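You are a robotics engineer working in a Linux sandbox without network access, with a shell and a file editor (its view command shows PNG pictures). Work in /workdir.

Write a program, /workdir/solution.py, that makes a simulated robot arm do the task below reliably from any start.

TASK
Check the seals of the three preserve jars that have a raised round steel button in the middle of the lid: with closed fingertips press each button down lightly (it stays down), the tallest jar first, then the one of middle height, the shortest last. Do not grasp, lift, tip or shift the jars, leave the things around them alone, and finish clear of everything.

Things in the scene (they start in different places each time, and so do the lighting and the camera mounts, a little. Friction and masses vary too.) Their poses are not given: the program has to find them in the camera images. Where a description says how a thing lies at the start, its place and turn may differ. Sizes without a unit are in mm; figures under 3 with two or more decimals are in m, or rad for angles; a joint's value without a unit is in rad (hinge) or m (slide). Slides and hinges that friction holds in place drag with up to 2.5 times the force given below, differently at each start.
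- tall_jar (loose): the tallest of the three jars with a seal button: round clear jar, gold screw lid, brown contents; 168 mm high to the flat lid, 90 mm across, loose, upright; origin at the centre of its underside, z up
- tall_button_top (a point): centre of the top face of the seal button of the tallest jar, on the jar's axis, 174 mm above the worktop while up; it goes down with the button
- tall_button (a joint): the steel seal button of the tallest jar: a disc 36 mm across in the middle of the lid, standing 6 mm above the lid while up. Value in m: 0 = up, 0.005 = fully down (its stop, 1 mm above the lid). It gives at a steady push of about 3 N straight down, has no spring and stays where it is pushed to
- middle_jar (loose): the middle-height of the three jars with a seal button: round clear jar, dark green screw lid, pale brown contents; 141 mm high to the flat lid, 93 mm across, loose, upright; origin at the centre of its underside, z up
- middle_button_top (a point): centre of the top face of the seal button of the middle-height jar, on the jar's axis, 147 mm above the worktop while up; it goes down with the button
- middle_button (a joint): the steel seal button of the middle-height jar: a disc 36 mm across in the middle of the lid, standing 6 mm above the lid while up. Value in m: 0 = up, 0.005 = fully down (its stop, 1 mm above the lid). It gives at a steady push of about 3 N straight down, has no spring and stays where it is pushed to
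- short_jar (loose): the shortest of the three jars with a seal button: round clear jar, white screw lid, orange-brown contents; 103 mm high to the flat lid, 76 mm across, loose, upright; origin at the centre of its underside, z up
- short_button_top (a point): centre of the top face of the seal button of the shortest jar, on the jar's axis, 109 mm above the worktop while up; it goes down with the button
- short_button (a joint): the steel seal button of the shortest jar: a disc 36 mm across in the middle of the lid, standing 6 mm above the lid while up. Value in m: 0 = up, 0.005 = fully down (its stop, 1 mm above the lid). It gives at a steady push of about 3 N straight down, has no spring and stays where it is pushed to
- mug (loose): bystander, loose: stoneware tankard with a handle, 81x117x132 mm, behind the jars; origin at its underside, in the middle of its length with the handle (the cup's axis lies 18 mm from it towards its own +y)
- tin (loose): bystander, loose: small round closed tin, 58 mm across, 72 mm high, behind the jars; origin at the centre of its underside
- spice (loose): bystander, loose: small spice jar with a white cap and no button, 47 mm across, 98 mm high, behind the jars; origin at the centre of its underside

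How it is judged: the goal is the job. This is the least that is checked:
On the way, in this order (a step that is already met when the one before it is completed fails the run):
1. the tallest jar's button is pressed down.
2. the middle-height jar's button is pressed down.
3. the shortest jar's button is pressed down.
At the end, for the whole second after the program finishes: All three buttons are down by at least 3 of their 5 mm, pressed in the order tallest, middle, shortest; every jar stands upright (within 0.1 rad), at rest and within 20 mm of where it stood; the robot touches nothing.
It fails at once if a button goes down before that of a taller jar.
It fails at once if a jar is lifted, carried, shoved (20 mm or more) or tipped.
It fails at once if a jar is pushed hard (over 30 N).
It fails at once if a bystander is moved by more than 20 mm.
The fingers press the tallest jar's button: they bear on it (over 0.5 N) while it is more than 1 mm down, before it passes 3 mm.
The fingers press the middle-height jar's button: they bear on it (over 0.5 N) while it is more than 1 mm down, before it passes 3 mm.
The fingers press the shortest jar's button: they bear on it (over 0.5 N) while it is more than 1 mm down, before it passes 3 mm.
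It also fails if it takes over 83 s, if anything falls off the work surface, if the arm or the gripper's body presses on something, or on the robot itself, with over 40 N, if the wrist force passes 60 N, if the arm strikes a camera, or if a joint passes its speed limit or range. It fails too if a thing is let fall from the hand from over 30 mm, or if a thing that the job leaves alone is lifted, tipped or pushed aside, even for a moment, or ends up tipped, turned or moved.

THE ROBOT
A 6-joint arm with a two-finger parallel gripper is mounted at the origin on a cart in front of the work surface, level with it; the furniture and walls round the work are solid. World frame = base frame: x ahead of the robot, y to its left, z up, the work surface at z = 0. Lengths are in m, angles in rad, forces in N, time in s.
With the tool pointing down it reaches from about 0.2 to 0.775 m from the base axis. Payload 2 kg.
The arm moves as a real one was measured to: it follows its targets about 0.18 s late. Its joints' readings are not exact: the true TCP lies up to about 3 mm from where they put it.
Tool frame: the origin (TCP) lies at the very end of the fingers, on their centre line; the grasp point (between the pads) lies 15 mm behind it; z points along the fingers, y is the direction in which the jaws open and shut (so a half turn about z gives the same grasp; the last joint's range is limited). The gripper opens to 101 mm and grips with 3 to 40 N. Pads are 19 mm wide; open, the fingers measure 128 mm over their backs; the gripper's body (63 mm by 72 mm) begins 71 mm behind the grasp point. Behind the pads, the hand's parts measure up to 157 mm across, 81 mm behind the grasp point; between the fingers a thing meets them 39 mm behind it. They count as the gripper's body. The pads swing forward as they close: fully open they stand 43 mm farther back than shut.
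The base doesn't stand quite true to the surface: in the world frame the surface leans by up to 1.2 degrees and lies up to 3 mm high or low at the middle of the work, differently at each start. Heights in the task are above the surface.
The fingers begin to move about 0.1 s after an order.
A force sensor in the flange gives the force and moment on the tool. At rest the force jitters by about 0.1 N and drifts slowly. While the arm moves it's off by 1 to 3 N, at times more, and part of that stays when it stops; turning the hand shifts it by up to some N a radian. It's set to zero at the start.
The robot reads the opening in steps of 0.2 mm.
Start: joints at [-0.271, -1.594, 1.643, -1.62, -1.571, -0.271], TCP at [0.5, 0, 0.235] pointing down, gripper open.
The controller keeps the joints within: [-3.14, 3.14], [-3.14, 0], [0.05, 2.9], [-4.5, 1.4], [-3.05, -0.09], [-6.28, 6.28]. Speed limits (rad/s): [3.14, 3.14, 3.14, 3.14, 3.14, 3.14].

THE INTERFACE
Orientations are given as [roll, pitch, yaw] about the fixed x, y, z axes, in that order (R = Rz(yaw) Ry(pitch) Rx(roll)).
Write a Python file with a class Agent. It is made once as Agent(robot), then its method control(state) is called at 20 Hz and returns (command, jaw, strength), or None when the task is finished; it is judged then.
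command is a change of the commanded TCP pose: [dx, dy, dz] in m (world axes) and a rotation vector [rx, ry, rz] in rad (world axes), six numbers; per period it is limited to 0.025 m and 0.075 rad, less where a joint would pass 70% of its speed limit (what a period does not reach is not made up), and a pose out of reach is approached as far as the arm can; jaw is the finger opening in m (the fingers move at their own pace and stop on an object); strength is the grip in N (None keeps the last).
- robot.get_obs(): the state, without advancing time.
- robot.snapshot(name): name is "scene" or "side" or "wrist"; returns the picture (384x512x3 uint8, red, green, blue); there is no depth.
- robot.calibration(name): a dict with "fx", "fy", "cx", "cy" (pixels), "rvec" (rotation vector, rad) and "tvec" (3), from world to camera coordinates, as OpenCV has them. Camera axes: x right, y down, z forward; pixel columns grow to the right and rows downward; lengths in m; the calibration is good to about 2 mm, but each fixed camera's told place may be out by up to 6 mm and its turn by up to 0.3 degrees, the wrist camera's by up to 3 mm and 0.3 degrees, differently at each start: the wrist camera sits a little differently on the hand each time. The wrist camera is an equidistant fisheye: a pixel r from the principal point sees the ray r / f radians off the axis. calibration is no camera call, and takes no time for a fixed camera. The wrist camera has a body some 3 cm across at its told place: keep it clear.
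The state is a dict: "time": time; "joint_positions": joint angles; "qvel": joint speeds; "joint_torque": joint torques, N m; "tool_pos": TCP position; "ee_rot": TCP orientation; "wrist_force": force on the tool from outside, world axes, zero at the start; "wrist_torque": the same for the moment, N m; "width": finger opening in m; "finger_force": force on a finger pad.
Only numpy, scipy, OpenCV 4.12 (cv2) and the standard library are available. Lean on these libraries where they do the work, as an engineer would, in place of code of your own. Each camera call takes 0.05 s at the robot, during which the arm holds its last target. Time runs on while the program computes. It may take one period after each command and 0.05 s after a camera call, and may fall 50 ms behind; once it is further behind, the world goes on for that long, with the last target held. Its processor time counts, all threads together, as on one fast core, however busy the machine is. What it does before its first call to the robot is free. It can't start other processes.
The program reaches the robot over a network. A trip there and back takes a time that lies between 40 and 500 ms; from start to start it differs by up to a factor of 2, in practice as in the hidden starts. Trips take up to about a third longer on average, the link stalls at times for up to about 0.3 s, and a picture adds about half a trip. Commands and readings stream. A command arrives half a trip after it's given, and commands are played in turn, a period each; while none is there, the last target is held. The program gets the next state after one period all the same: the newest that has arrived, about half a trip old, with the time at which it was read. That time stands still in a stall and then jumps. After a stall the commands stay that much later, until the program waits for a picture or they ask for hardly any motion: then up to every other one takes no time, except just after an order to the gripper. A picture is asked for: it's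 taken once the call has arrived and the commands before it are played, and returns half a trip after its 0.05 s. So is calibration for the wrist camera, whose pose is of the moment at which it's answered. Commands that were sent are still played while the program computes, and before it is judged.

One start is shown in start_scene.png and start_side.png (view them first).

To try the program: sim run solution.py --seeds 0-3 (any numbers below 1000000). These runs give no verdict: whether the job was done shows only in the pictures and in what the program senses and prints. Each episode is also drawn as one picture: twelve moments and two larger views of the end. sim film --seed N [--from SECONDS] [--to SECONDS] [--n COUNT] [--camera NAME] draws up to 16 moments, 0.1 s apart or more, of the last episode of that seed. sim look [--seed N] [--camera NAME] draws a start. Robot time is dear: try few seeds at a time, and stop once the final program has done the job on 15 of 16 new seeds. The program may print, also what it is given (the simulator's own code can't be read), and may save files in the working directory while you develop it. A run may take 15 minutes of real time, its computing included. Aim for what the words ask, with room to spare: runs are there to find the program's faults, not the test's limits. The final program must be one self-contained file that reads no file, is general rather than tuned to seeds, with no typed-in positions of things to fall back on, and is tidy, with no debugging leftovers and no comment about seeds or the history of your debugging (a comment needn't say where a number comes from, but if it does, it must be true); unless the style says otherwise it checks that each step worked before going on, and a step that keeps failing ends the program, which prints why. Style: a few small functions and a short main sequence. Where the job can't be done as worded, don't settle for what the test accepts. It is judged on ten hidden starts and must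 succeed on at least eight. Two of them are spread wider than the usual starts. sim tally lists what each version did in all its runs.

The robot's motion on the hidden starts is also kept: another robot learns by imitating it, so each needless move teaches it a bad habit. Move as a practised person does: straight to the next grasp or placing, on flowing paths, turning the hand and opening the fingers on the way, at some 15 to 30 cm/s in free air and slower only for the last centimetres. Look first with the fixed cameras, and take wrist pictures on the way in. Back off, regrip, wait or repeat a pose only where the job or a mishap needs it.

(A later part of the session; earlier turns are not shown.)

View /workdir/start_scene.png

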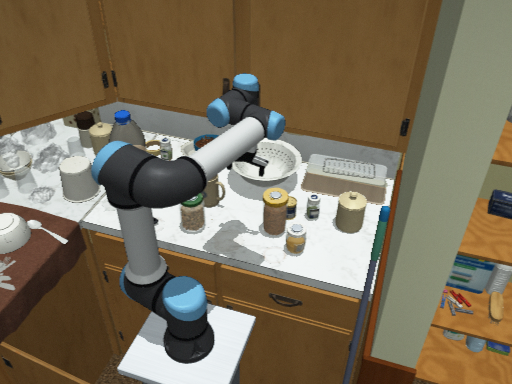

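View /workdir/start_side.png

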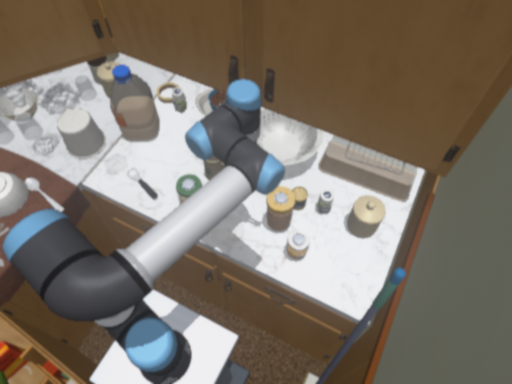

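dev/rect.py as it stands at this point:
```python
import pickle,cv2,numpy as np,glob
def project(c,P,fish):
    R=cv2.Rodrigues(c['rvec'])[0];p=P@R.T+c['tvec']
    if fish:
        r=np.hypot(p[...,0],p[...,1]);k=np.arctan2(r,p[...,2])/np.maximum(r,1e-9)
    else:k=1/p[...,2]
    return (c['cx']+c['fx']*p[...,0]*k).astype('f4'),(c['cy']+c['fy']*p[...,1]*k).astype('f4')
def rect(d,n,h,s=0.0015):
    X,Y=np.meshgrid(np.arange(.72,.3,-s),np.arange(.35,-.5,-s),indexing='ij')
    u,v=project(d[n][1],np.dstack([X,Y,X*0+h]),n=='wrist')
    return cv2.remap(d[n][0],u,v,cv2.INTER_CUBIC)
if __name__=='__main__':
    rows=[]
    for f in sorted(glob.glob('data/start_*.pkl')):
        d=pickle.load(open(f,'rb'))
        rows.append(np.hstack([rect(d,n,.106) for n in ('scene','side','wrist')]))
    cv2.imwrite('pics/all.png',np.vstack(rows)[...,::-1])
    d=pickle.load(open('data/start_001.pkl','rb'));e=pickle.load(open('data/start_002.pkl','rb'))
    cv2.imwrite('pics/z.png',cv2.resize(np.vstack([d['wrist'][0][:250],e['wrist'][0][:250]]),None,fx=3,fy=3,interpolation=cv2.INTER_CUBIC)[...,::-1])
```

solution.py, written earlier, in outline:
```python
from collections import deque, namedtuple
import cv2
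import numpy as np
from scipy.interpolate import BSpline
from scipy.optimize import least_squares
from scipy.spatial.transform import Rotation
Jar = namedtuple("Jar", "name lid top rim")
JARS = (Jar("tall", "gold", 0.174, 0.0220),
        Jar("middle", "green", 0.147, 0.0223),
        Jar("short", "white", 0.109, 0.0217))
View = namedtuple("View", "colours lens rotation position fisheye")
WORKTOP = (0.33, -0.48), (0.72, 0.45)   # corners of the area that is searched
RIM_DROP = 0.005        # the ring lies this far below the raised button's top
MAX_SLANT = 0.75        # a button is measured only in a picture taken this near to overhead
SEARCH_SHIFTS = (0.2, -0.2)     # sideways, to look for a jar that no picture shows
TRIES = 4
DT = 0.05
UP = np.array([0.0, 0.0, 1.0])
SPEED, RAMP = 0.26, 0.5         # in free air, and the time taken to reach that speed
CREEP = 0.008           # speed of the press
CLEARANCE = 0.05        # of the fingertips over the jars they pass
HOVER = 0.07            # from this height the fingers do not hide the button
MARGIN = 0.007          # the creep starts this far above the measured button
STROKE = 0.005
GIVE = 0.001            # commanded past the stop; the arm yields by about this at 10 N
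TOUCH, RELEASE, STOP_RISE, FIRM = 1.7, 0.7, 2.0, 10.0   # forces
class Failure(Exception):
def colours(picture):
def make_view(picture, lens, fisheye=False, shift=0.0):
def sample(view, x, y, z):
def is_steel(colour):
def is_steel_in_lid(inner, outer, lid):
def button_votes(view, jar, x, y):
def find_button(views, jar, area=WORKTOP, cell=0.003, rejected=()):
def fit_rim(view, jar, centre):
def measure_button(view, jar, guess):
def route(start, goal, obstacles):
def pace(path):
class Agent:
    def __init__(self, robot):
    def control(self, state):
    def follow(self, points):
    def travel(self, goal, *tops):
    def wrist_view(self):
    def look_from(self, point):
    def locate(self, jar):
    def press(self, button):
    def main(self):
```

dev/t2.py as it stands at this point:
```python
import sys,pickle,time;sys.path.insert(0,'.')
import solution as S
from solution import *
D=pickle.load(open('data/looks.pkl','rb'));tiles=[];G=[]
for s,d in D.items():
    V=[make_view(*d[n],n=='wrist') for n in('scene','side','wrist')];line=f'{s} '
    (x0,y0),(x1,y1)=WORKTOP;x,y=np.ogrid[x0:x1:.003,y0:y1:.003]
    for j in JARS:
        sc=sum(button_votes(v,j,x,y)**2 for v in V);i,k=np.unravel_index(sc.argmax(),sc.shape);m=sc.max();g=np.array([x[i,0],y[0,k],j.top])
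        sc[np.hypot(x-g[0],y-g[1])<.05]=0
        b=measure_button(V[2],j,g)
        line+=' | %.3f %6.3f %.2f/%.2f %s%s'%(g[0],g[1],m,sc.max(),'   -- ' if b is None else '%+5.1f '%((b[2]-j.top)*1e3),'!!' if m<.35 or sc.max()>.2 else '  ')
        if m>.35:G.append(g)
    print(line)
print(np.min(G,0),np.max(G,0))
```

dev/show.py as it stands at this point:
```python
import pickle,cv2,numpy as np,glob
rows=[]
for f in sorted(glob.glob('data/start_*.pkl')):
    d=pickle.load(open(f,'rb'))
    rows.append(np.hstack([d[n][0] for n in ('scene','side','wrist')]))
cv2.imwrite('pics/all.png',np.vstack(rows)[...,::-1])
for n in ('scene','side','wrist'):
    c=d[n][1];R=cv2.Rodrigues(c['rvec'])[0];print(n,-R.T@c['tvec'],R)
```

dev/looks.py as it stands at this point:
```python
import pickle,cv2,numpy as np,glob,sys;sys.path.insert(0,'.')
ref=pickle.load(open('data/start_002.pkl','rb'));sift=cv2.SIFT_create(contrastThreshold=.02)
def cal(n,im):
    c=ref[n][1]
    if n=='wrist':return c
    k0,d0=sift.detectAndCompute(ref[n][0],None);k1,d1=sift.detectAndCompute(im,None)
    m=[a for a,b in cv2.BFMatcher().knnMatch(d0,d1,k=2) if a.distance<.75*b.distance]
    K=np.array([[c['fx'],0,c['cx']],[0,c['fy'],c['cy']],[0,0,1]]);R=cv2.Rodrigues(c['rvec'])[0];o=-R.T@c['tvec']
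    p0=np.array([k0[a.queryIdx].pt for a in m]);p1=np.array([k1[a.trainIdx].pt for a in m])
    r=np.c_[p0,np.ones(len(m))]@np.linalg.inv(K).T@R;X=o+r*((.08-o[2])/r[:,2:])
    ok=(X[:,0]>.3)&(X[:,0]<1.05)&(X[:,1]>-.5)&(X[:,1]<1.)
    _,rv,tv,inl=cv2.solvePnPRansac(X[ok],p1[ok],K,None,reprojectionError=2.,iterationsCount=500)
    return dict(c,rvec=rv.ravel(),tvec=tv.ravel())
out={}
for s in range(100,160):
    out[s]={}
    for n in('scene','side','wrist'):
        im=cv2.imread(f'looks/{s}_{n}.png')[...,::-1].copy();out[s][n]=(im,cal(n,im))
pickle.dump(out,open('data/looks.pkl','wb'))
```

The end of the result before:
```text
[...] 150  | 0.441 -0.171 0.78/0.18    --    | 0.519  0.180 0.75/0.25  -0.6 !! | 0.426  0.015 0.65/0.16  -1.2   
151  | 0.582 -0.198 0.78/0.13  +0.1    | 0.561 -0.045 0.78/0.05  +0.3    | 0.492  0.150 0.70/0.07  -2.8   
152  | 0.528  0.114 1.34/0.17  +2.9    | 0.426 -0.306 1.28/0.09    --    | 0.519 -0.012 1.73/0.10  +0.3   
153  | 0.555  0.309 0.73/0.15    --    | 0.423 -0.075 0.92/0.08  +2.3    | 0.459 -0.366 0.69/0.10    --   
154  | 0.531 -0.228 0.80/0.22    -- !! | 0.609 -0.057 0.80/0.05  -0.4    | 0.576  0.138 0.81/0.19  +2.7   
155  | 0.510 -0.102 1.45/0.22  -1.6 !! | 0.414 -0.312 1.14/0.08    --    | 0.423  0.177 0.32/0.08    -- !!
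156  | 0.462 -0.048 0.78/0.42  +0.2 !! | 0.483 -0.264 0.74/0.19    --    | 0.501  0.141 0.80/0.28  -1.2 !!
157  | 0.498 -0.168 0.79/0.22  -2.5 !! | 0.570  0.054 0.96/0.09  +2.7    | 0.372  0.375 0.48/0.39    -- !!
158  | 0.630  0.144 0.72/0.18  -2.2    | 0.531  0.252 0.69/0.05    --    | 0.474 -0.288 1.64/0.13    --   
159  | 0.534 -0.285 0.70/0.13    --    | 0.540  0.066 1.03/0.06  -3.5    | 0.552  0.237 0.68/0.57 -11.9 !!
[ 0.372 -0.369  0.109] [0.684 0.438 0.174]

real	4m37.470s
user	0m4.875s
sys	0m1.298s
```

```bash
cd /workdir; cat > dev/t3.py <<'E'
import sys,pickle;sys.path.insert(0,'.');sys.path.insert(0,'dev')
from solution import *
from rect import project
D=pickle.load(open('data/looks.pkl','rb'));rows=[]
for s in map(int,sys.argv[1:]):
    d=D[s];V=[make_view(*d[n],n=='wrist') for n in('scene','side','wrist')];G=[find_button(V,j) for j in JARS];row=[]
    for n in('scene','side','wrist'):
        im=d[n][0].copy()
        for g,c in zip(G,((255,0,0),(0,255,0),(0,0,255))):
            if g is not None:u,v=project(d[n][1],g,n=='wrist');cv2.circle(im,(int(u),int(v)),3,c,-1)
        row.append(cv2.resize(im[90:290,60:420],(512,284)) if n!='wrist' else im[:284])
    r=np.hstack(row);cv2.putText(r,str(s),(5,20),0,.7,(255,255,0),2);rows.append(r)
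cv2.imwrite('pics/all.png',np.vstack(rows)[...,::-1])
E
python3 dev/t3.py 111 114 118 121 123 130; cp pics/all.png pics/a1.png; python3 dev/t3.py 136 137 140 142 157 129
```

View /workdir/pics/a1.png

View /workdir/pics/all.png

```text
Traceback (most recent call last):
  File "/workdir/dev/t3.py", line 10, in <module>
    if g is not None:u,v=project(d[n][1],g,n=='wrist');cv2.circle(im,(int(u),int(v)),3,c,-1)
                                                       ~~~~~~~~~~^^^^^^^^^^^^^^^^^^^^^^^^^^^
cv2.error: OpenCV(4.12.0) :-1: error: (-5:Bad argument) in function 'circle'
> Overload resolution failed:
>  - Can't parse 'center'. Sequence item with index 1 has a wrong type
>  - Can't parse 'center'. Sequence item with index 1 has a wrong type
```

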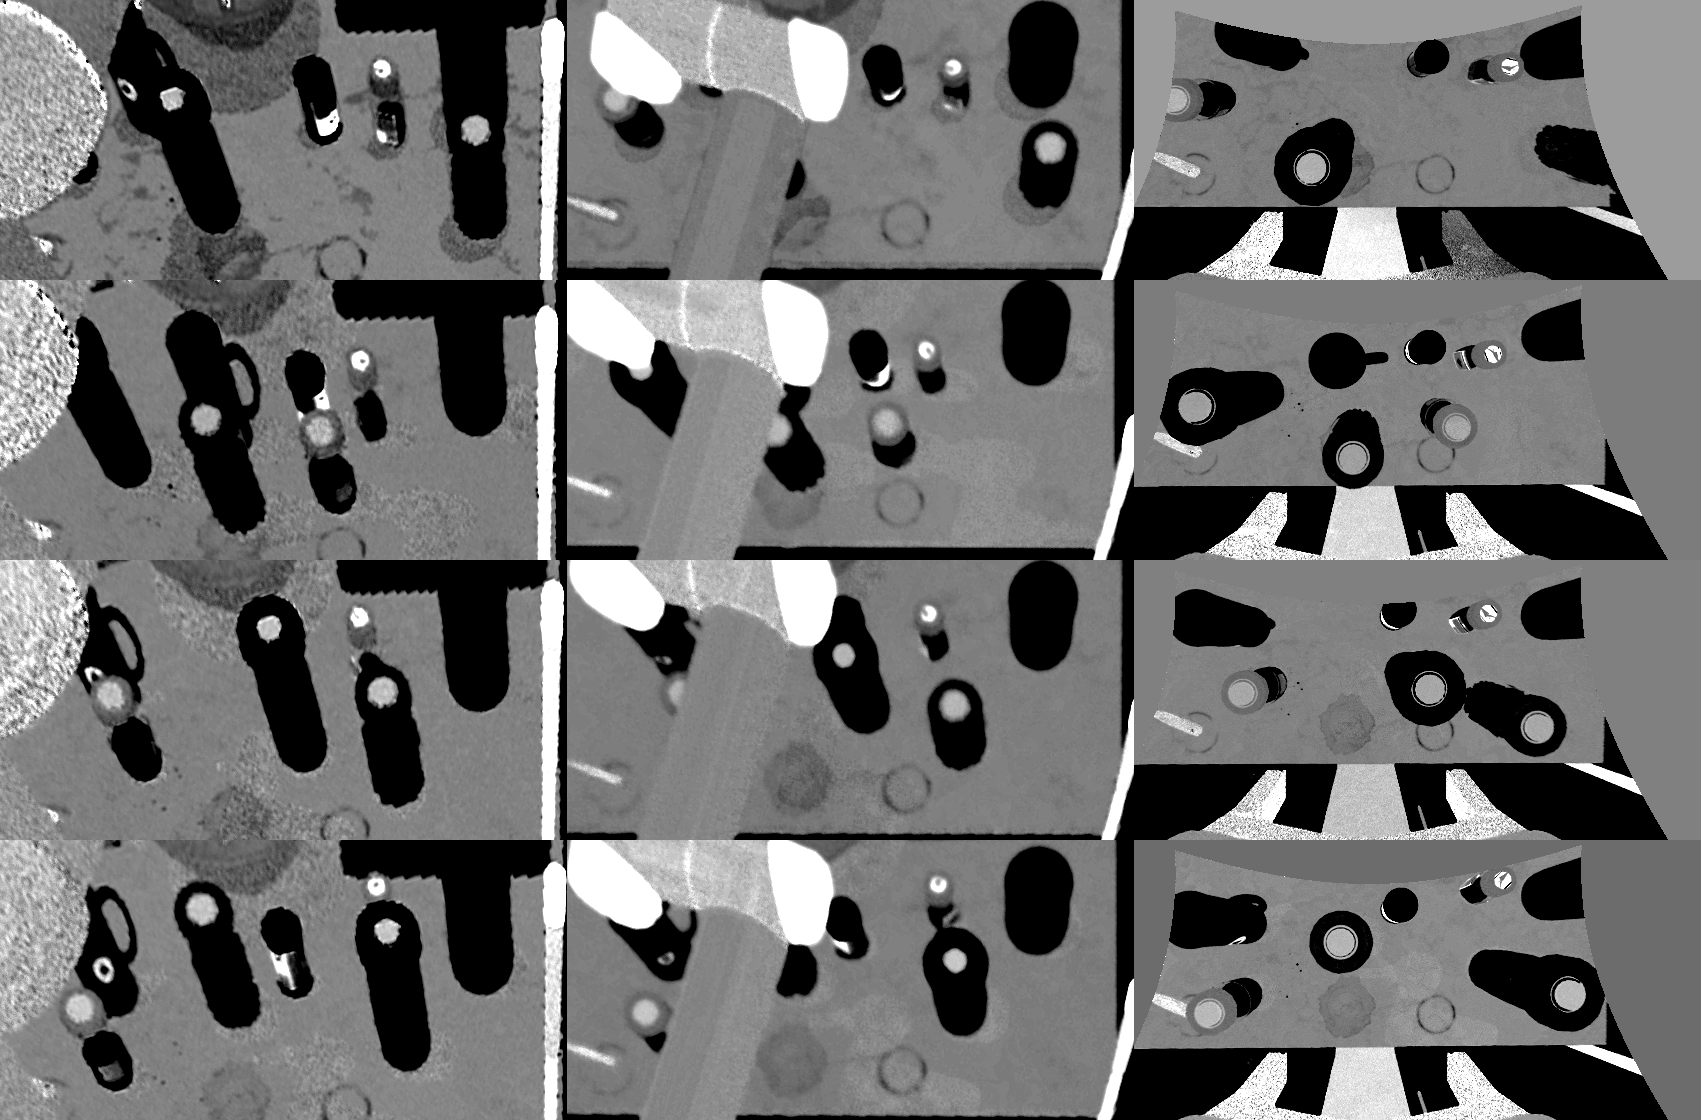

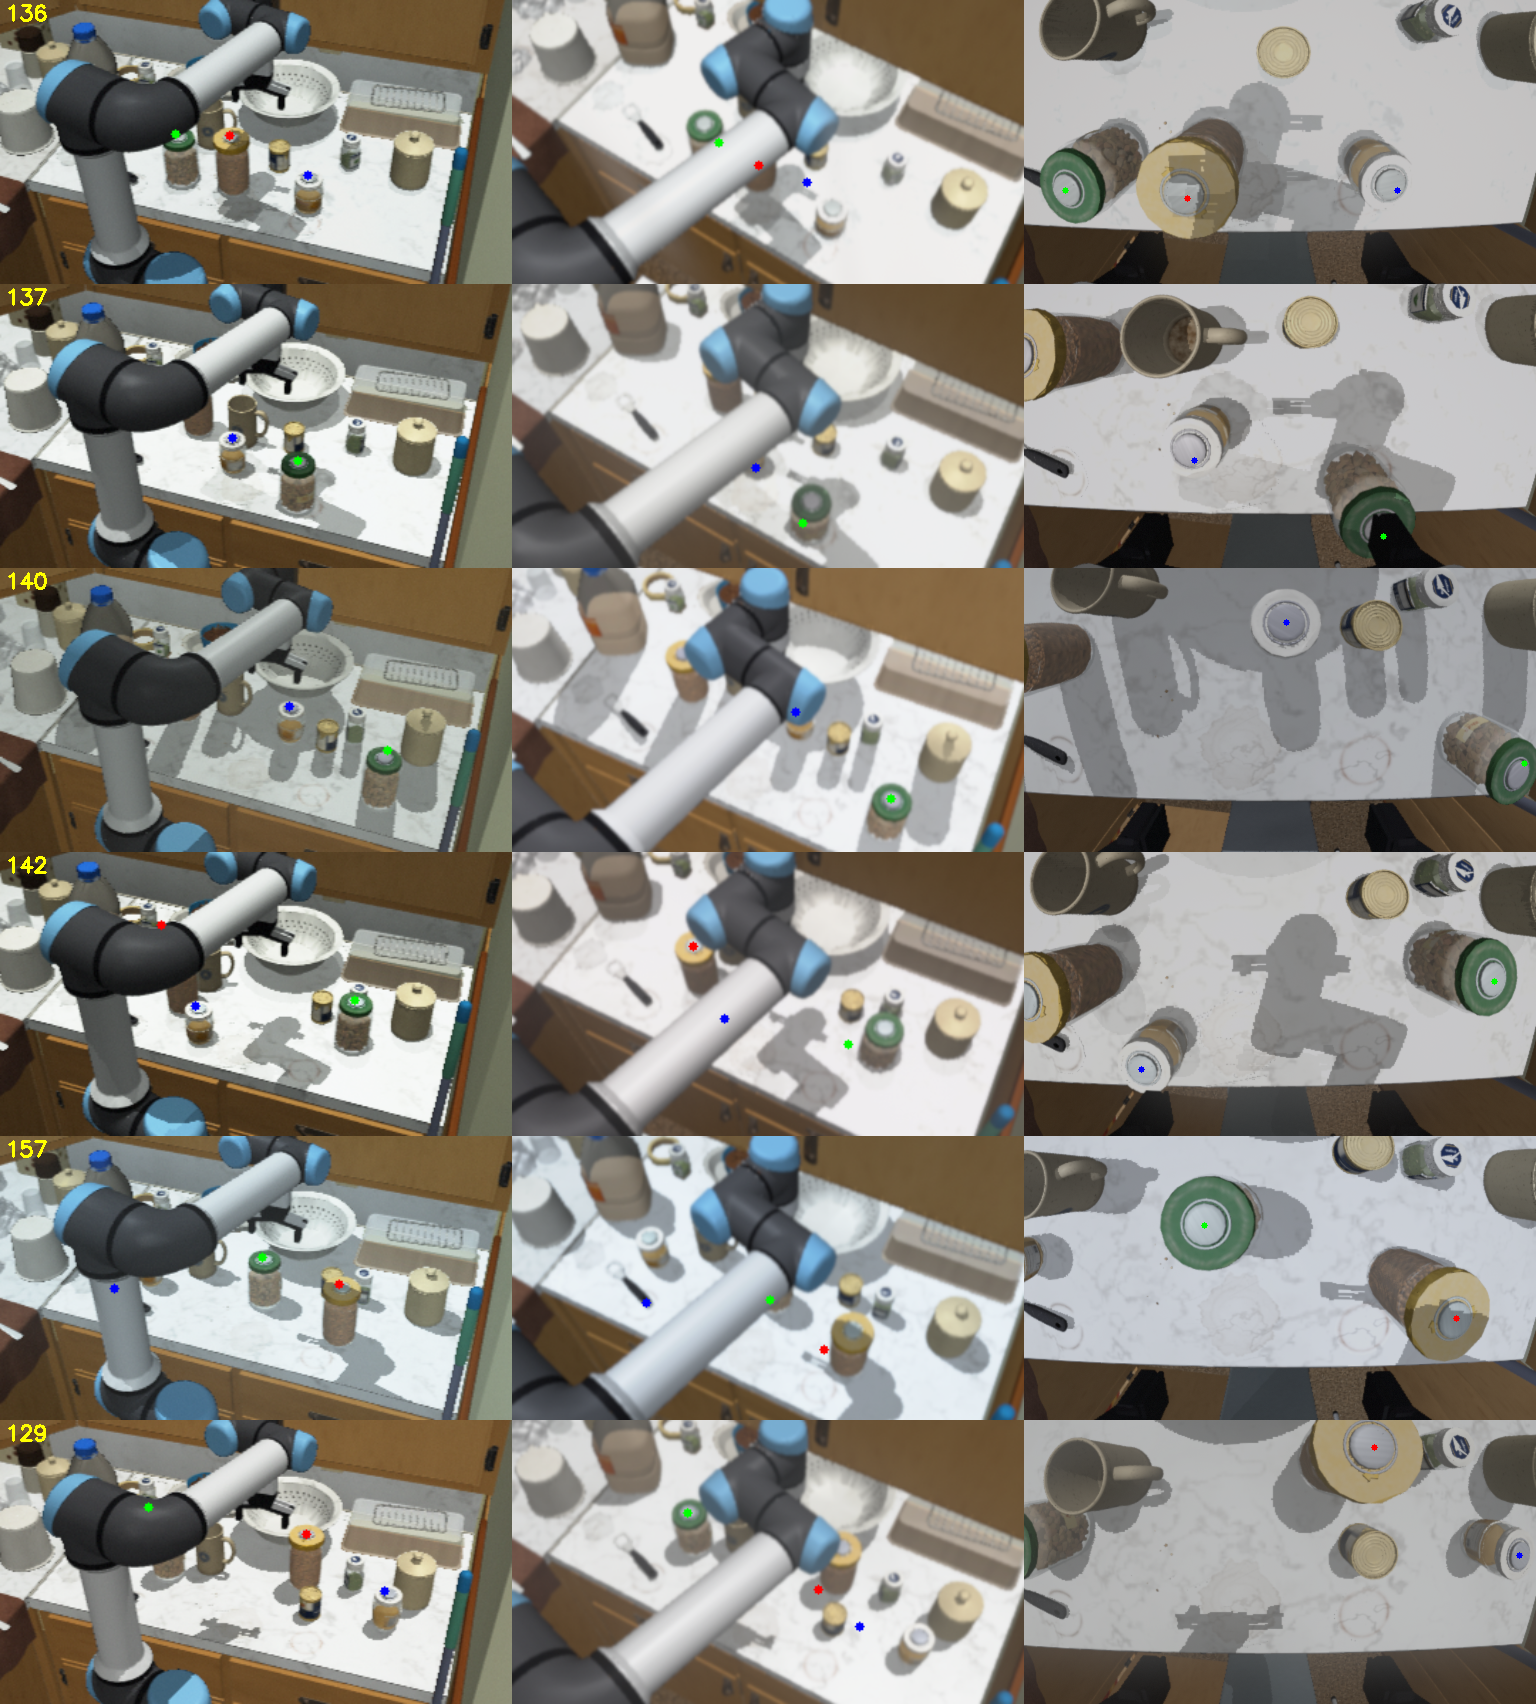

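```bash
cd /workdir; cat > dev/looks.py <<'E'
import pickle,cv2,numpy as np,glob,sys;sys.path.insert(0,'.')
from scipy.optimize import least_squares
refs=[pickle.load(open(f,'rb')) for f in sorted(glob.glob('data/start_*.pkl'))];sift=cv2.SIFT_create(contrastThreshold=.01)
def feat(im):return sift.detectAndCompute(cv2.createCLAHE(2,(4,4)).apply(cv2.GaussianBlur(im[...,1],(0,0),.8)),None)
RF={n:[feat(r[n][0]) for r in refs] for n in('scene','side')}
def cal(n,im):
    if n=='wrist':return refs[0][n][1]
    k1,d1=feat(im);XX=[];PP=[];O=[]
    for r,(k0,d0) in zip(refs,RF[n]):
        c=r[n][1]
        m=[a for a,b in cv2.BFMatcher().knnMatch(d0,d1,k=2) if a.distance<.75*b.distance]
        K=np.array([[c['fx'],0,c['cx']],[0,c['fy'],c['cy']],[0,0,1]]);R=cv2.Rodrigues(c['rvec'])[0];o=-R.T@c['tvec'];O.append(o)
        p0=np.array([k0[a.queryIdx].pt for a in m]);p1=np.array([k1[a.trainIdx].pt for a in m])
        ry=np.c_[p0,np.ones(len(m))]@np.linalg.inv(K).T@R;X=o+ry*((.06-o[2])/ry[:,2:])
        ok=(X[:,0]>.25)&(X[:,0]<1.05)&(X[:,1]>-.55)&(X[:,1]<1.)&((abs(X[:,1]-.1)>.35)|(X[:,0]<.42))&(np.linalg.norm(p0-p1,axis=1)<45)
        XX.append(X[ok]);PP.append(p1[ok])
    X=np.vstack(XX);P=np.vstack(PP);o=np.mean(O,0)
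    def res(p):
        q=(X-p[3:])@cv2.Rodrigues(p[:3])[0].T@K.T
        return np.r_[(q[:,:2]/q[:,2:]-P).ravel(),np.repeat((p[3:]-o)/.03,3)]
    p=np.r_[c['rvec'],o]
    for fs in(10,3,1):p=least_squares(res,p,loss='cauchy',f_scale=fs).x
    return dict(c,rvec=p[:3],tvec=-cv2.Rodrigues(p[:3])[0]@p[3:])
out={}
for s in range(100,160):
    out[s]={}
    for n in('scene','side','wrist'):
        im=cv2.imread(f'looks/{s}_{n}.png')[...,::-1].copy();out[s][n]=(im,cal(n,im))
pickle.dump(out,open('data/looks.pkl','wb'))
E
python3 dev/looks.py; python3 dev/t2.py
cat > dev/t4.py <<'E'
import sys,pickle;sys.path.insert(0,'.')
from solution import *
np.set_printoptions(suppress=True,linewidth=200,precision=3)
D=pickle.load(open('data/looks.pkl','rb'));A={}
a=np.arange(24)[:,None]*np.pi/12;r=np.array([[.004,.011,.027]])
for s,d in D.items():
    V=[make_view(*d[n],n=='wrist') for n in('scene','side','wrist')]
    for j in JARS:
        g=find_button(V,j)
        if g is None:continue
        for n,v in zip(('scene','side','wrist'),V):
            p=find_button([v],j,(g[:2]-.05,g[:2]+.05),.002)
            if p is not None:
                c=np.nanmedian(sample(v,p[0]+r*np.cos(a),p[1]+r*np.sin(a),j.top-.0025),0);A.setdefault((j.name,n),[]).append(np.r_[c.ravel(),(c[1]-c[2])])
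                if s in(136,137,144) and j.lid=='white':print(s,n,c.ravel())
for k in sorted(A):print(k,len(A[k]));print(np.percentile(A[k],[0,5,50,95,100],axis=0))
E
python3 dev/t4.py
```

```text
100  | 0.447 -0.216 2.02/0.20    --    | 0.531  0.171 1.56/0.08  +2.3    | 0.612 -0.096 1.45/0.09  +4.6   
101  | 0.642 -0.183 1.84/0.16  +3.4    | 0.450  0.033 1.30/0.12  +0.0    | 0.582  0.195 1.40/0.19  -0.5   
102  | 0.615 -0.051 1.47/0.20  -6.2 !! | 0.486 -0.171 1.71/0.12  -3.6    | 0.543  0.198 1.65/0.12  -0.4   
103  | 0.444 -0.243 1.83/0.11    --    | 0.579  0.135 1.54/0.08  -0.1    | 0.441  0.087 0.75/0.25  -2.4 !!
104  | 0.462  0.219 1.04/0.36    -- !! | 0.546 -0.216 1.98/0.12  -1.5    | 0.555 -0.075 2.17/0.09  -2.6   
105  | 0.558 -0.066 1.46/0.17  +2.3    | 0.531  0.228 0.94/0.06  +9.1    | 0.519 -0.243 1.75/0.11  +5.2   
106  | 0.555 -0.171 2.19/0.23  -3.6 !! | 0.576  0.261 0.12/0.05    -- !! | 0.459 -0.066 2.43/0.20  -3.9 !!
107  | 0.447 -0.270 2.10/0.19    --    | 0.456 -0.096 1.56/0.11  +3.3    | 0.621  0.213 0.63/0.14  +0.9   
108  | 0.501 -0.327 1.56/0.28    -- !! | 0.420 -0.117 1.55/0.11    --    | 0.486  0.147 1.33/0.12  +2.3   
109  | 0.471 -0.108 1.39/0.23  +5.3 !! | 0.465  0.195 1.34/0.08  +3.5    | 0.423  0.003 1.51/0.14  +1.4   
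110  | 0.537 -0.312 0.74/0.15    --    | 0.492  0.246 1.04/0.10    --    | 0.531 -0.015 1.72/0.08  +0.7   
111  | 0.525 -0.327 0.69/0.28    -- !! | 0.459  0.219 1.27/0.07    --    | 0.483  0.057 0.40/0.09  +1.9   
112  | 0.510  0.174 1.41/0.25  -3.3 !! | 0.576 -0.144 2.23/0.13  +1.8    | 0.489 -0.057 1.40/0.19  -5.1   
113  | 0.603  0.111 1.35/0.24  +3.4 !! | 0.507 -0.186 2.13/0.14  +5.2    | 0.507  0.216 1.45/0.10  +4.7   
114  | 0.456 -0.036 1.74/0.19  -2.9    | 0.474  0.111 1.62/0.09  -1.9    | 0.705  0.051 0.08/0.08    -- !!
115  | 0.477 -0.051 1.82/0.18  -3.8    | 0.426 -0.192 1.84/0.12  +1.2    | 0.540  0.309 0.88/0.15    --   
116  | 0.462 -0.129 1.92/0.23  -0.4 !! | 0.423  0.045 1.52/0.12  +4.1    | 0.492  0.243 0.67/0.10    --   
117  | 0.510  0.126 1.59/0.25  +3.3 !! | 0.456 -0.072 2.27/0.12  -0.4    | 0.561 -0.222 1.62/0.13  -6.9   
118  | 0.672  0.447 0.18/0.17    -- !! | 0.516  0.078 1.45/0.09  +1.7    | 0.453 -0.120 2.37/0.11  -6.6   
119  | 0.534 -0.006 0.76/0.17  +1.7    | 0.555  0.264 0.42/0.05    --    | 0.507 -0.264 1.17/0.11  -2.8   
120  | 0.477  0.087 1.42/0.15  -1.4    | 0.465 -0.054 2.19/0.13  +1.6    | 0.471 -0.294 1.41/0.11    --   
121  | 0.576  0.333 0.62/0.18    --    | 0.600 -0.021 1.52/0.10  +2.0    | 0.567 -0.258 2.19/0.15  -5.9   
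122  | 0.483 -0.174 1.94/0.18  -1.1    | 0.489  0.180 1.14/0.10  +1.8    | 0.477 -0.063 1.42/0.09  -3.9   
123  | 0.621  0.198 0.19/0.17    -- !! | 0.453 -0.081 1.16/0.12  +6.4    | 0.606 -0.147 1.50/0.10  +1.8   
124  | 0.612 -0.048 1.42/0.23  -3.6 !! | 0.546  0.312 0.04/0.01    -- !! | 0.462 -0.156 1.81/0.15  -4.9   
125  | 0.489  0.054 1.51/0.10  +0.2    | 0.519  0.282 0.86/0.05    --    | 0.573 -0.186 1.24/0.08  +1.2   
126  | 0.489  0.156 1.30/0.20  -1.2 !! | 0.525 -0.138 2.18/0.13  +5.6    | 0.504  0.000 1.69/0.16  -0.8   
127  | 0.444 -0.171 2.01/0.24  -6.5 !! | 0.480  0.201 1.44/0.10  +4.7    | 0.528  0.084 1.59/0.19  -1.9   
128  | 0.534 -0.207 2.19/0.27  -4.3 !! | 0.621  0.129 1.39/0.07  +3.3    | 0.483  0.063 1.75/0.11  -1.5   
129  | 0.624 -0.081 0.75/0.16  +0.1    | 0.558  0.282 0.79/0.04    --    | 0.540 -0.312 1.02/0.17    --   
130  | 0.522  0.285 0.72/0.10    --    | 0.498 -0.354 1.20/0.08    --    | 0.450 -0.063 2.28/0.22  +1.1 !!
131  | 0.468 -0.264 1.12/0.20    -- !! | 0.594  0.153 0.81/0.09  +1.8    | 0.477  0.087 0.84/0.09  -1.5   
132  | 0.525 -0.345 1.58/0.21    -- !! | 0.444  0.249 0.90/0.06    --    | 0.477  0.069 1.81/0.11  +2.6   
133  | 0.444 -0.048 2.17/0.22  +1.5 !! | 0.486  0.141 1.56/0.13  +5.1    | 0.462 -0.276 1.24/0.18    --   
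134  | 0.531  0.258 0.61/0.23    -- !! | 0.543  0.123 1.12/0.11  -0.5    | 0.411 -0.174 1.83/0.10 -13.8   
135  | 0.531 -0.069 1.48/0.17  -2.6    | 0.516 -0.222 1.34/0.10  +1.8    | 0.489  0.111 1.46/0.10  -9.8   
136  | 0.486  0.072 1.44/0.28  -0.2 !! | 0.480  0.213 1.33/0.08  +6.9    | 0.468 -0.135 0.31/0.20    -- !!
137  | 0.666  0.447 0.14/0.12    -- !! | 0.414 -0.117 1.37/0.11    --    | 0.486  0.081 0.66/0.18    --   
138  | 0.444 -0.135 0.84/0.36  -3.6 !! | 0.600 -0.006 0.79/0.09  -1.0    | 0.435  0.222 1.17/0.16  -3.6   
139  | 0.471  0.180 1.15/0.28  +5.8 !! | 0.477 -0.093 1.58/0.13  +5.6    | 0.630 -0.201 1.74/0.10  -2.7   
140  | 0.672  0.447 0.23/0.17    -- !! | 0.459 -0.294 1.35/0.10    --    | 0.600 -0.015 0.81/0.14  +0.8   
141  | 0.492  0.078 1.31/0.20  +7.7    | 0.534  0.195 0.79/0.06 +11.9    | 0.498 -0.096 1.79/0.17  +4.1   
142  | 0.534  0.231 0.50/0.13    --    | 0.546 -0.228 1.81/0.13  -2.0    | 0.432  0.144 0.60/0.12 +12.1   
143  | 0.468  0.003 1.96/0.24  -2.8 !! | 0.555 -0.198 1.80/0.10  -7.7    | 0.453  0.153 1.20/0.14  +3.8   
144  | 0.567 -0.117 2.06/0.18  -2.6    | 0.444 -0.369 0.86/0.10    --    | 0.531  0.096 1.06/0.10    --   
145  | 0.426 -0.042 1.97/0.19  +2.6    | 0.570  0.294 0.77/0.04    --    | 0.438 -0.294 1.36/0.11    --   
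146  | 0.507 -0.036 1.63/0.18  +0.7    | 0.546 -0.162 2.07/0.13  +5.8    | 0.480  0.174 2.24/0.11  -3.5   
147  | 0.621  0.195 0.81/0.15  +1.4    | 0.525 -0.324 1.40/0.09    --    | 0.552  0.090 1.36/0.18  -0.4   
148  | 0.450  0.123 1.10/0.22  +9.3 !! | 0.603 -0.213 1.75/0.09  -4.0    | 0.471  0.240 1.77/0.11  +6.2   
149  | 0.432  0.075 1.26/0.21  +3.0 !! | 0.546  0.297 0.82/0.04    --    | 0.564 -0.276 1.97/0.10  -9.5   
150  | 0.441 -0.171 0.79/0.17    --    | 0.519  0.177 0.85/0.08  -0.5    | 0.426  0.015 0.69/0.21  -1.2 !!
151  | 0.585 -0.204 1.18/0.17  +0.0    | 0.561 -0.045 0.78/0.07  +0.4    | 0.492  0.150 0.70/0.12  -2.8   
152  | 0.531  0.117 1.64/0.19  +2.9    | 0.429 -0.303 1.87/0.09    --    | 0.519 -0.012 2.03/0.10  +0.4   
153  | 0.552  0.315 0.69/0.15    --    | 0.426 -0.078 1.66/0.12  +2.4    | 0.468 -0.366 1.23/0.10    --   
154  | 0.528 -0.231 1.17/0.22    -- !! | 0.609 -0.057 0.80/0.10  -0.4    | 0.576  0.138 0.88/0.10  +2.7   
155  | 0.513 -0.105 2.29/0.21  -1.4 !! | 0.420 -0.312 1.89/0.09    --    | 0.420  0.177 0.50/0.10    --   
156  | 0.459 -0.051 1.44/0.18  +0.2    | 0.480 -0.264 1.50/0.11    --    | 0.501  0.141 0.96/0.10  -1.2   
157  | 0.498 -0.168 0.79/0.22  -2.5 !! | 0.573  0.054 0.95/0.09  +2.6    | 0.588 -0.249 0.36/0.35    -- !!
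158  | 0.630  0.144 0.72/0.16  -2.2    | 0.555  0.270 0.71/0.05    --    | 0.477 -0.288 2.55/0.10    --   
159  | 0.540 -0.285 1.03/0.12    --    | 0.543  0.066 1.40/0.07  -3.5    | 0.549  0.237 0.97/0.27 -12.4 !!
[ 0.411 -0.369  0.109] [0.642 0.333 0.174]
136 scene [ 0.03   0.033  0.066  0.032  0.034  0.014  0.007 -0.011  0.202]
137 scene [ 0.055 -0.012  0.055  0.051 -0.011 -0.003 -0.002 -0.015  0.141]
137 wrist [ 0.008 -0.012 -0.094  0.008 -0.013 -0.131 -0.027 -0.006 -0.004]
144 scene [ 0.078  0.054 -0.025  0.077  0.055 -0.077 -0.005 -0.009  0.253]
144 wrist [ 0.022  0.026 -0.193  0.022  0.027 -0.22  -0.011 -0.002 -0.014]
('middle', 'scene') 34
[[ 0.027 -0.015 -0.732  0.026 -0.01  -0.71  -0.117  0.189 -1.372  0.093 -0.435  0.121]
 [ 0.033 -0.006 -0.599  0.032 -0.001 -0.574 -0.114  0.267 -1.153  0.109 -0.409  0.418]
 [ 0.063  0.02   0.024  0.061  0.025 -0.012 -0.097  0.391 -0.717  0.153 -0.368  0.683]
 [ 0.077  0.048  0.147  0.075  0.051  0.127 -0.071  0.431 -0.534  0.18  -0.238  0.8  ]
 [ 0.08   0.056  0.167  0.08   0.054  0.137 -0.039  0.457 -0.51   0.188 -0.154  0.81 ]]
('middle', 'side') 44
[[ 0.008 -0.011 -0.782  0.008 -0.007 -0.784 -0.118  0.127 -1.296  0.056 -0.34   0.231]
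 [ 0.021 -0.008 -0.702  0.019 -0.004 -0.696 -0.106  0.199 -1.177  0.098 -0.333  0.436]
 [ 0.042  0.017 -0.134  0.041  0.02  -0.175 -0.092  0.318 -0.758  0.134 -0.287  0.566]
 [ 0.071  0.049 -0.04   0.071  0.056 -0.07  -0.062  0.352 -0.612  0.161 -0.193  0.679]
 [ 0.078  0.055  0.001  0.075  0.057 -0.038 -0.037  0.365 -0.528  0.167 -0.122  0.69 ]]
('middle', 'wrist') 47
[[ 0.001 -0.009 -0.74   0.001 -0.008 -0.74  -0.116  0.172 -1.258  0.074 -0.366  0.078]
 [ 0.014 -0.006 -0.621  0.015 -0.005 -0.609 -0.112  0.24  -1.036  0.1   -0.359  0.452]
 [ 0.03   0.014 -0.183  0.03   0.012 -0.178 -0.102  0.351 -0.816  0.13  -0.337  0.632]
 [ 0.046  0.036 -0.062  0.047  0.036 -0.075 -0.075  0.37  -0.663  0.149 -0.22   0.717]
 [ 0.056  0.038 -0.053  0.057  0.037 -0.054 -0.056  0.388 -0.57   0.156 -0.169  0.851]]
('short', 'scene') 38
[[ 0.03  -0.015 -0.898  0.032 -0.014 -0.86  -0.031 -0.028 -0.265  0.025  0.001 -0.639]
 [ 0.039 -0.007 -0.586  0.037 -0.006 -0.558 -0.015 -0.023 -0.222  0.032  0.004 -0.351]
 [ 0.063  0.021  0.014  0.061  0.021 -0.021  0.003 -0.01   0.172  0.057  0.033 -0.196]
 [ 0.079  0.047  0.135  0.077  0.046  0.092  0.019  0.001  0.253  0.083  0.056 -0.117]
 [ 0.081  0.054  0.194  0.077  0.055  0.136  0.026  0.007  0.257  0.102  0.064 -0.092]]
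('short', 'side') 39
[[-0.002 -0.012 -0.669 -0.003 -0.012 -0.67  -0.041 -0.017 -0.488  0.025 -0.015 -0.396]
 [ 0.021 -0.009 -0.622  0.019 -0.009 -0.622 -0.029 -0.013 -0.347  0.028 -0.005 -0.278]
 [ 0.041  0.015 -0.179  0.039  0.014 -0.193 -0.013 -0.005  0.014  0.053  0.02  -0.177]
 [ 0.064  0.049 -0.04   0.06   0.048 -0.058 -0.001  0.004  0.047  0.074  0.054 -0.087]
 [ 0.077  0.058 -0.014  0.07   0.054 -0.036  0.008  0.009  0.052  0.082  0.054 -0.072]]
('short', 'wrist') 55
[[ 0.008 -0.013 -0.803  0.008 -0.013 -0.803 -0.03  -0.013 -0.374  0.024 -0.007 -0.528]
 [ 0.015 -0.009 -0.53   0.015 -0.009 -0.543 -0.023 -0.01  -0.286  0.031 -0.006 -0.254]
 [ 0.031  0.011 -0.19   0.032  0.01  -0.193 -0.018 -0.008 -0.007  0.048  0.019 -0.184]
 [ 0.049  0.035 -0.076  0.049  0.036 -0.089 -0.    -0.     0.015  0.066  0.041 -0.099]
 [ 0.058  0.045 -0.045  0.058  0.044 -0.054  0.002  0.003  0.034  0.078  0.046 -0.058]]
('tall', 'scene') 44
[[ 0.016 -0.013 -0.596  0.01  -0.026 -0.603 -0.543 -0.169 -0.763  0.    -0.005 -0.055]
 [ 0.025 -0.01  -0.441  0.023 -0.011 -0.456 -0.505 -0.151 -0.568  0.006  0.003 -0.007]
 [ 0.061  0.013  0.063  0.053  0.007  0.041 -0.43  -0.123 -0.063  0.482  0.136  0.105]
 [ 0.077  0.043  0.274  0.068  0.043  0.238  0.014 -0.004  0.089  0.557  0.185  0.326]
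 [ 0.082  0.05   0.354  0.073  0.045  0.331  0.068 -0.002  0.232  0.605  0.195  0.473]]
('tall', 'side') 41
[[-0.012 -0.014 -0.671 -0.021 -0.016 -0.68  -0.488 -0.153 -0.808 -0.    -0.    -0.23 ]
 [ 0.01  -0.004 -0.558  0.004 -0.008 -0.553 -0.477 -0.144 -0.565  0.369  0.092 -0.015]
 [ 0.042  0.019 -0.142  0.032  0.014 -0.155 -0.442 -0.13  -0.236  0.477  0.145  0.085]
 [ 0.063  0.05  -0.001  0.05   0.043 -0.047 -0.353 -0.096 -0.187  0.515  0.168  0.174]
 [ 0.077  0.055  0.078  0.066  0.046  0.078  0.004  0.002  0.076  0.521  0.184  0.211]]
('tall', 'wrist') 47
[[-0.001 -0.017 -0.568  0.003 -0.015 -0.565 -0.362 -0.112 -0.682  0.301  0.073 -0.095]
 [ 0.007 -0.01  -0.484  0.008 -0.01  -0.449 -0.354 -0.108 -0.549  0.318  0.089 -0.021]
 [ 0.029  0.009 -0.177  0.03   0.01  -0.173 -0.321 -0.101 -0.232  0.355  0.111  0.069]
 [ 0.048  0.037 -0.082  0.046  0.037 -0.082 -0.304 -0.091 -0.199  0.393  0.136  0.159]
 [ 0.063  0.045 -0.004  0.062  0.044 -0.013 -0.276 -0.072 -0.146  0.406  0.152  0.275]]
```

```bash
cd /workdir; cat > dev/t5.py <<'E'
import sys,pickle;sys.path.insert(0,'.');sys.path.insert(0,'dev')
from solution import *
from rect import project
D=pickle.load(open('data/looks.pkl','rb'));T=[];j=JARS[2]
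for s,d in D.items():
    V=[make_view(*d[n],n=='wrist') for n in('scene','side','wrist')];g=find_button(V,j)
    if g is None or abs(g[1])>.26:continue
    X,Y=np.meshgrid(np.arange(.04,-.04,-.0004),np.arange(.04,-.04,-.0004),indexing='ij')
    u,v=project(d['wrist'][1],np.dstack([X+g[0],Y+g[1],X*0+.104]),True);im=cv2.remap(d['wrist'][0],u,v,2)
    b=measure_button(V[2],j,g);cv2.putText(im,'%d %s'%(s,'--' if b is None else '%+.1f'%((b[2]-j.top)*1e3)),(3,14),0,.5,(255,0,0),1);T.append(im)
T=(T+[T[0]*0]*9)[:54];cv2.imwrite('pics/all.png',np.vstack([np.hstack(T[i:i+9]) for i in range(0,54,9)])[...,::-1])
E
python3 dev/t5.py; cp pics/all.png pics/a1.png; sed -i 's/if g is not None:u/if g is not None and n!="x":u/; s/(int(u),int(v))/(int(np.clip(u,-99,999)),int(np.clip(v,-99,999)))/' dev/t3.py; python3 dev/t3.py 111 114 157 104 138 123
```

View /workdir/pics/a1.png

View /workdir/pics/all.png

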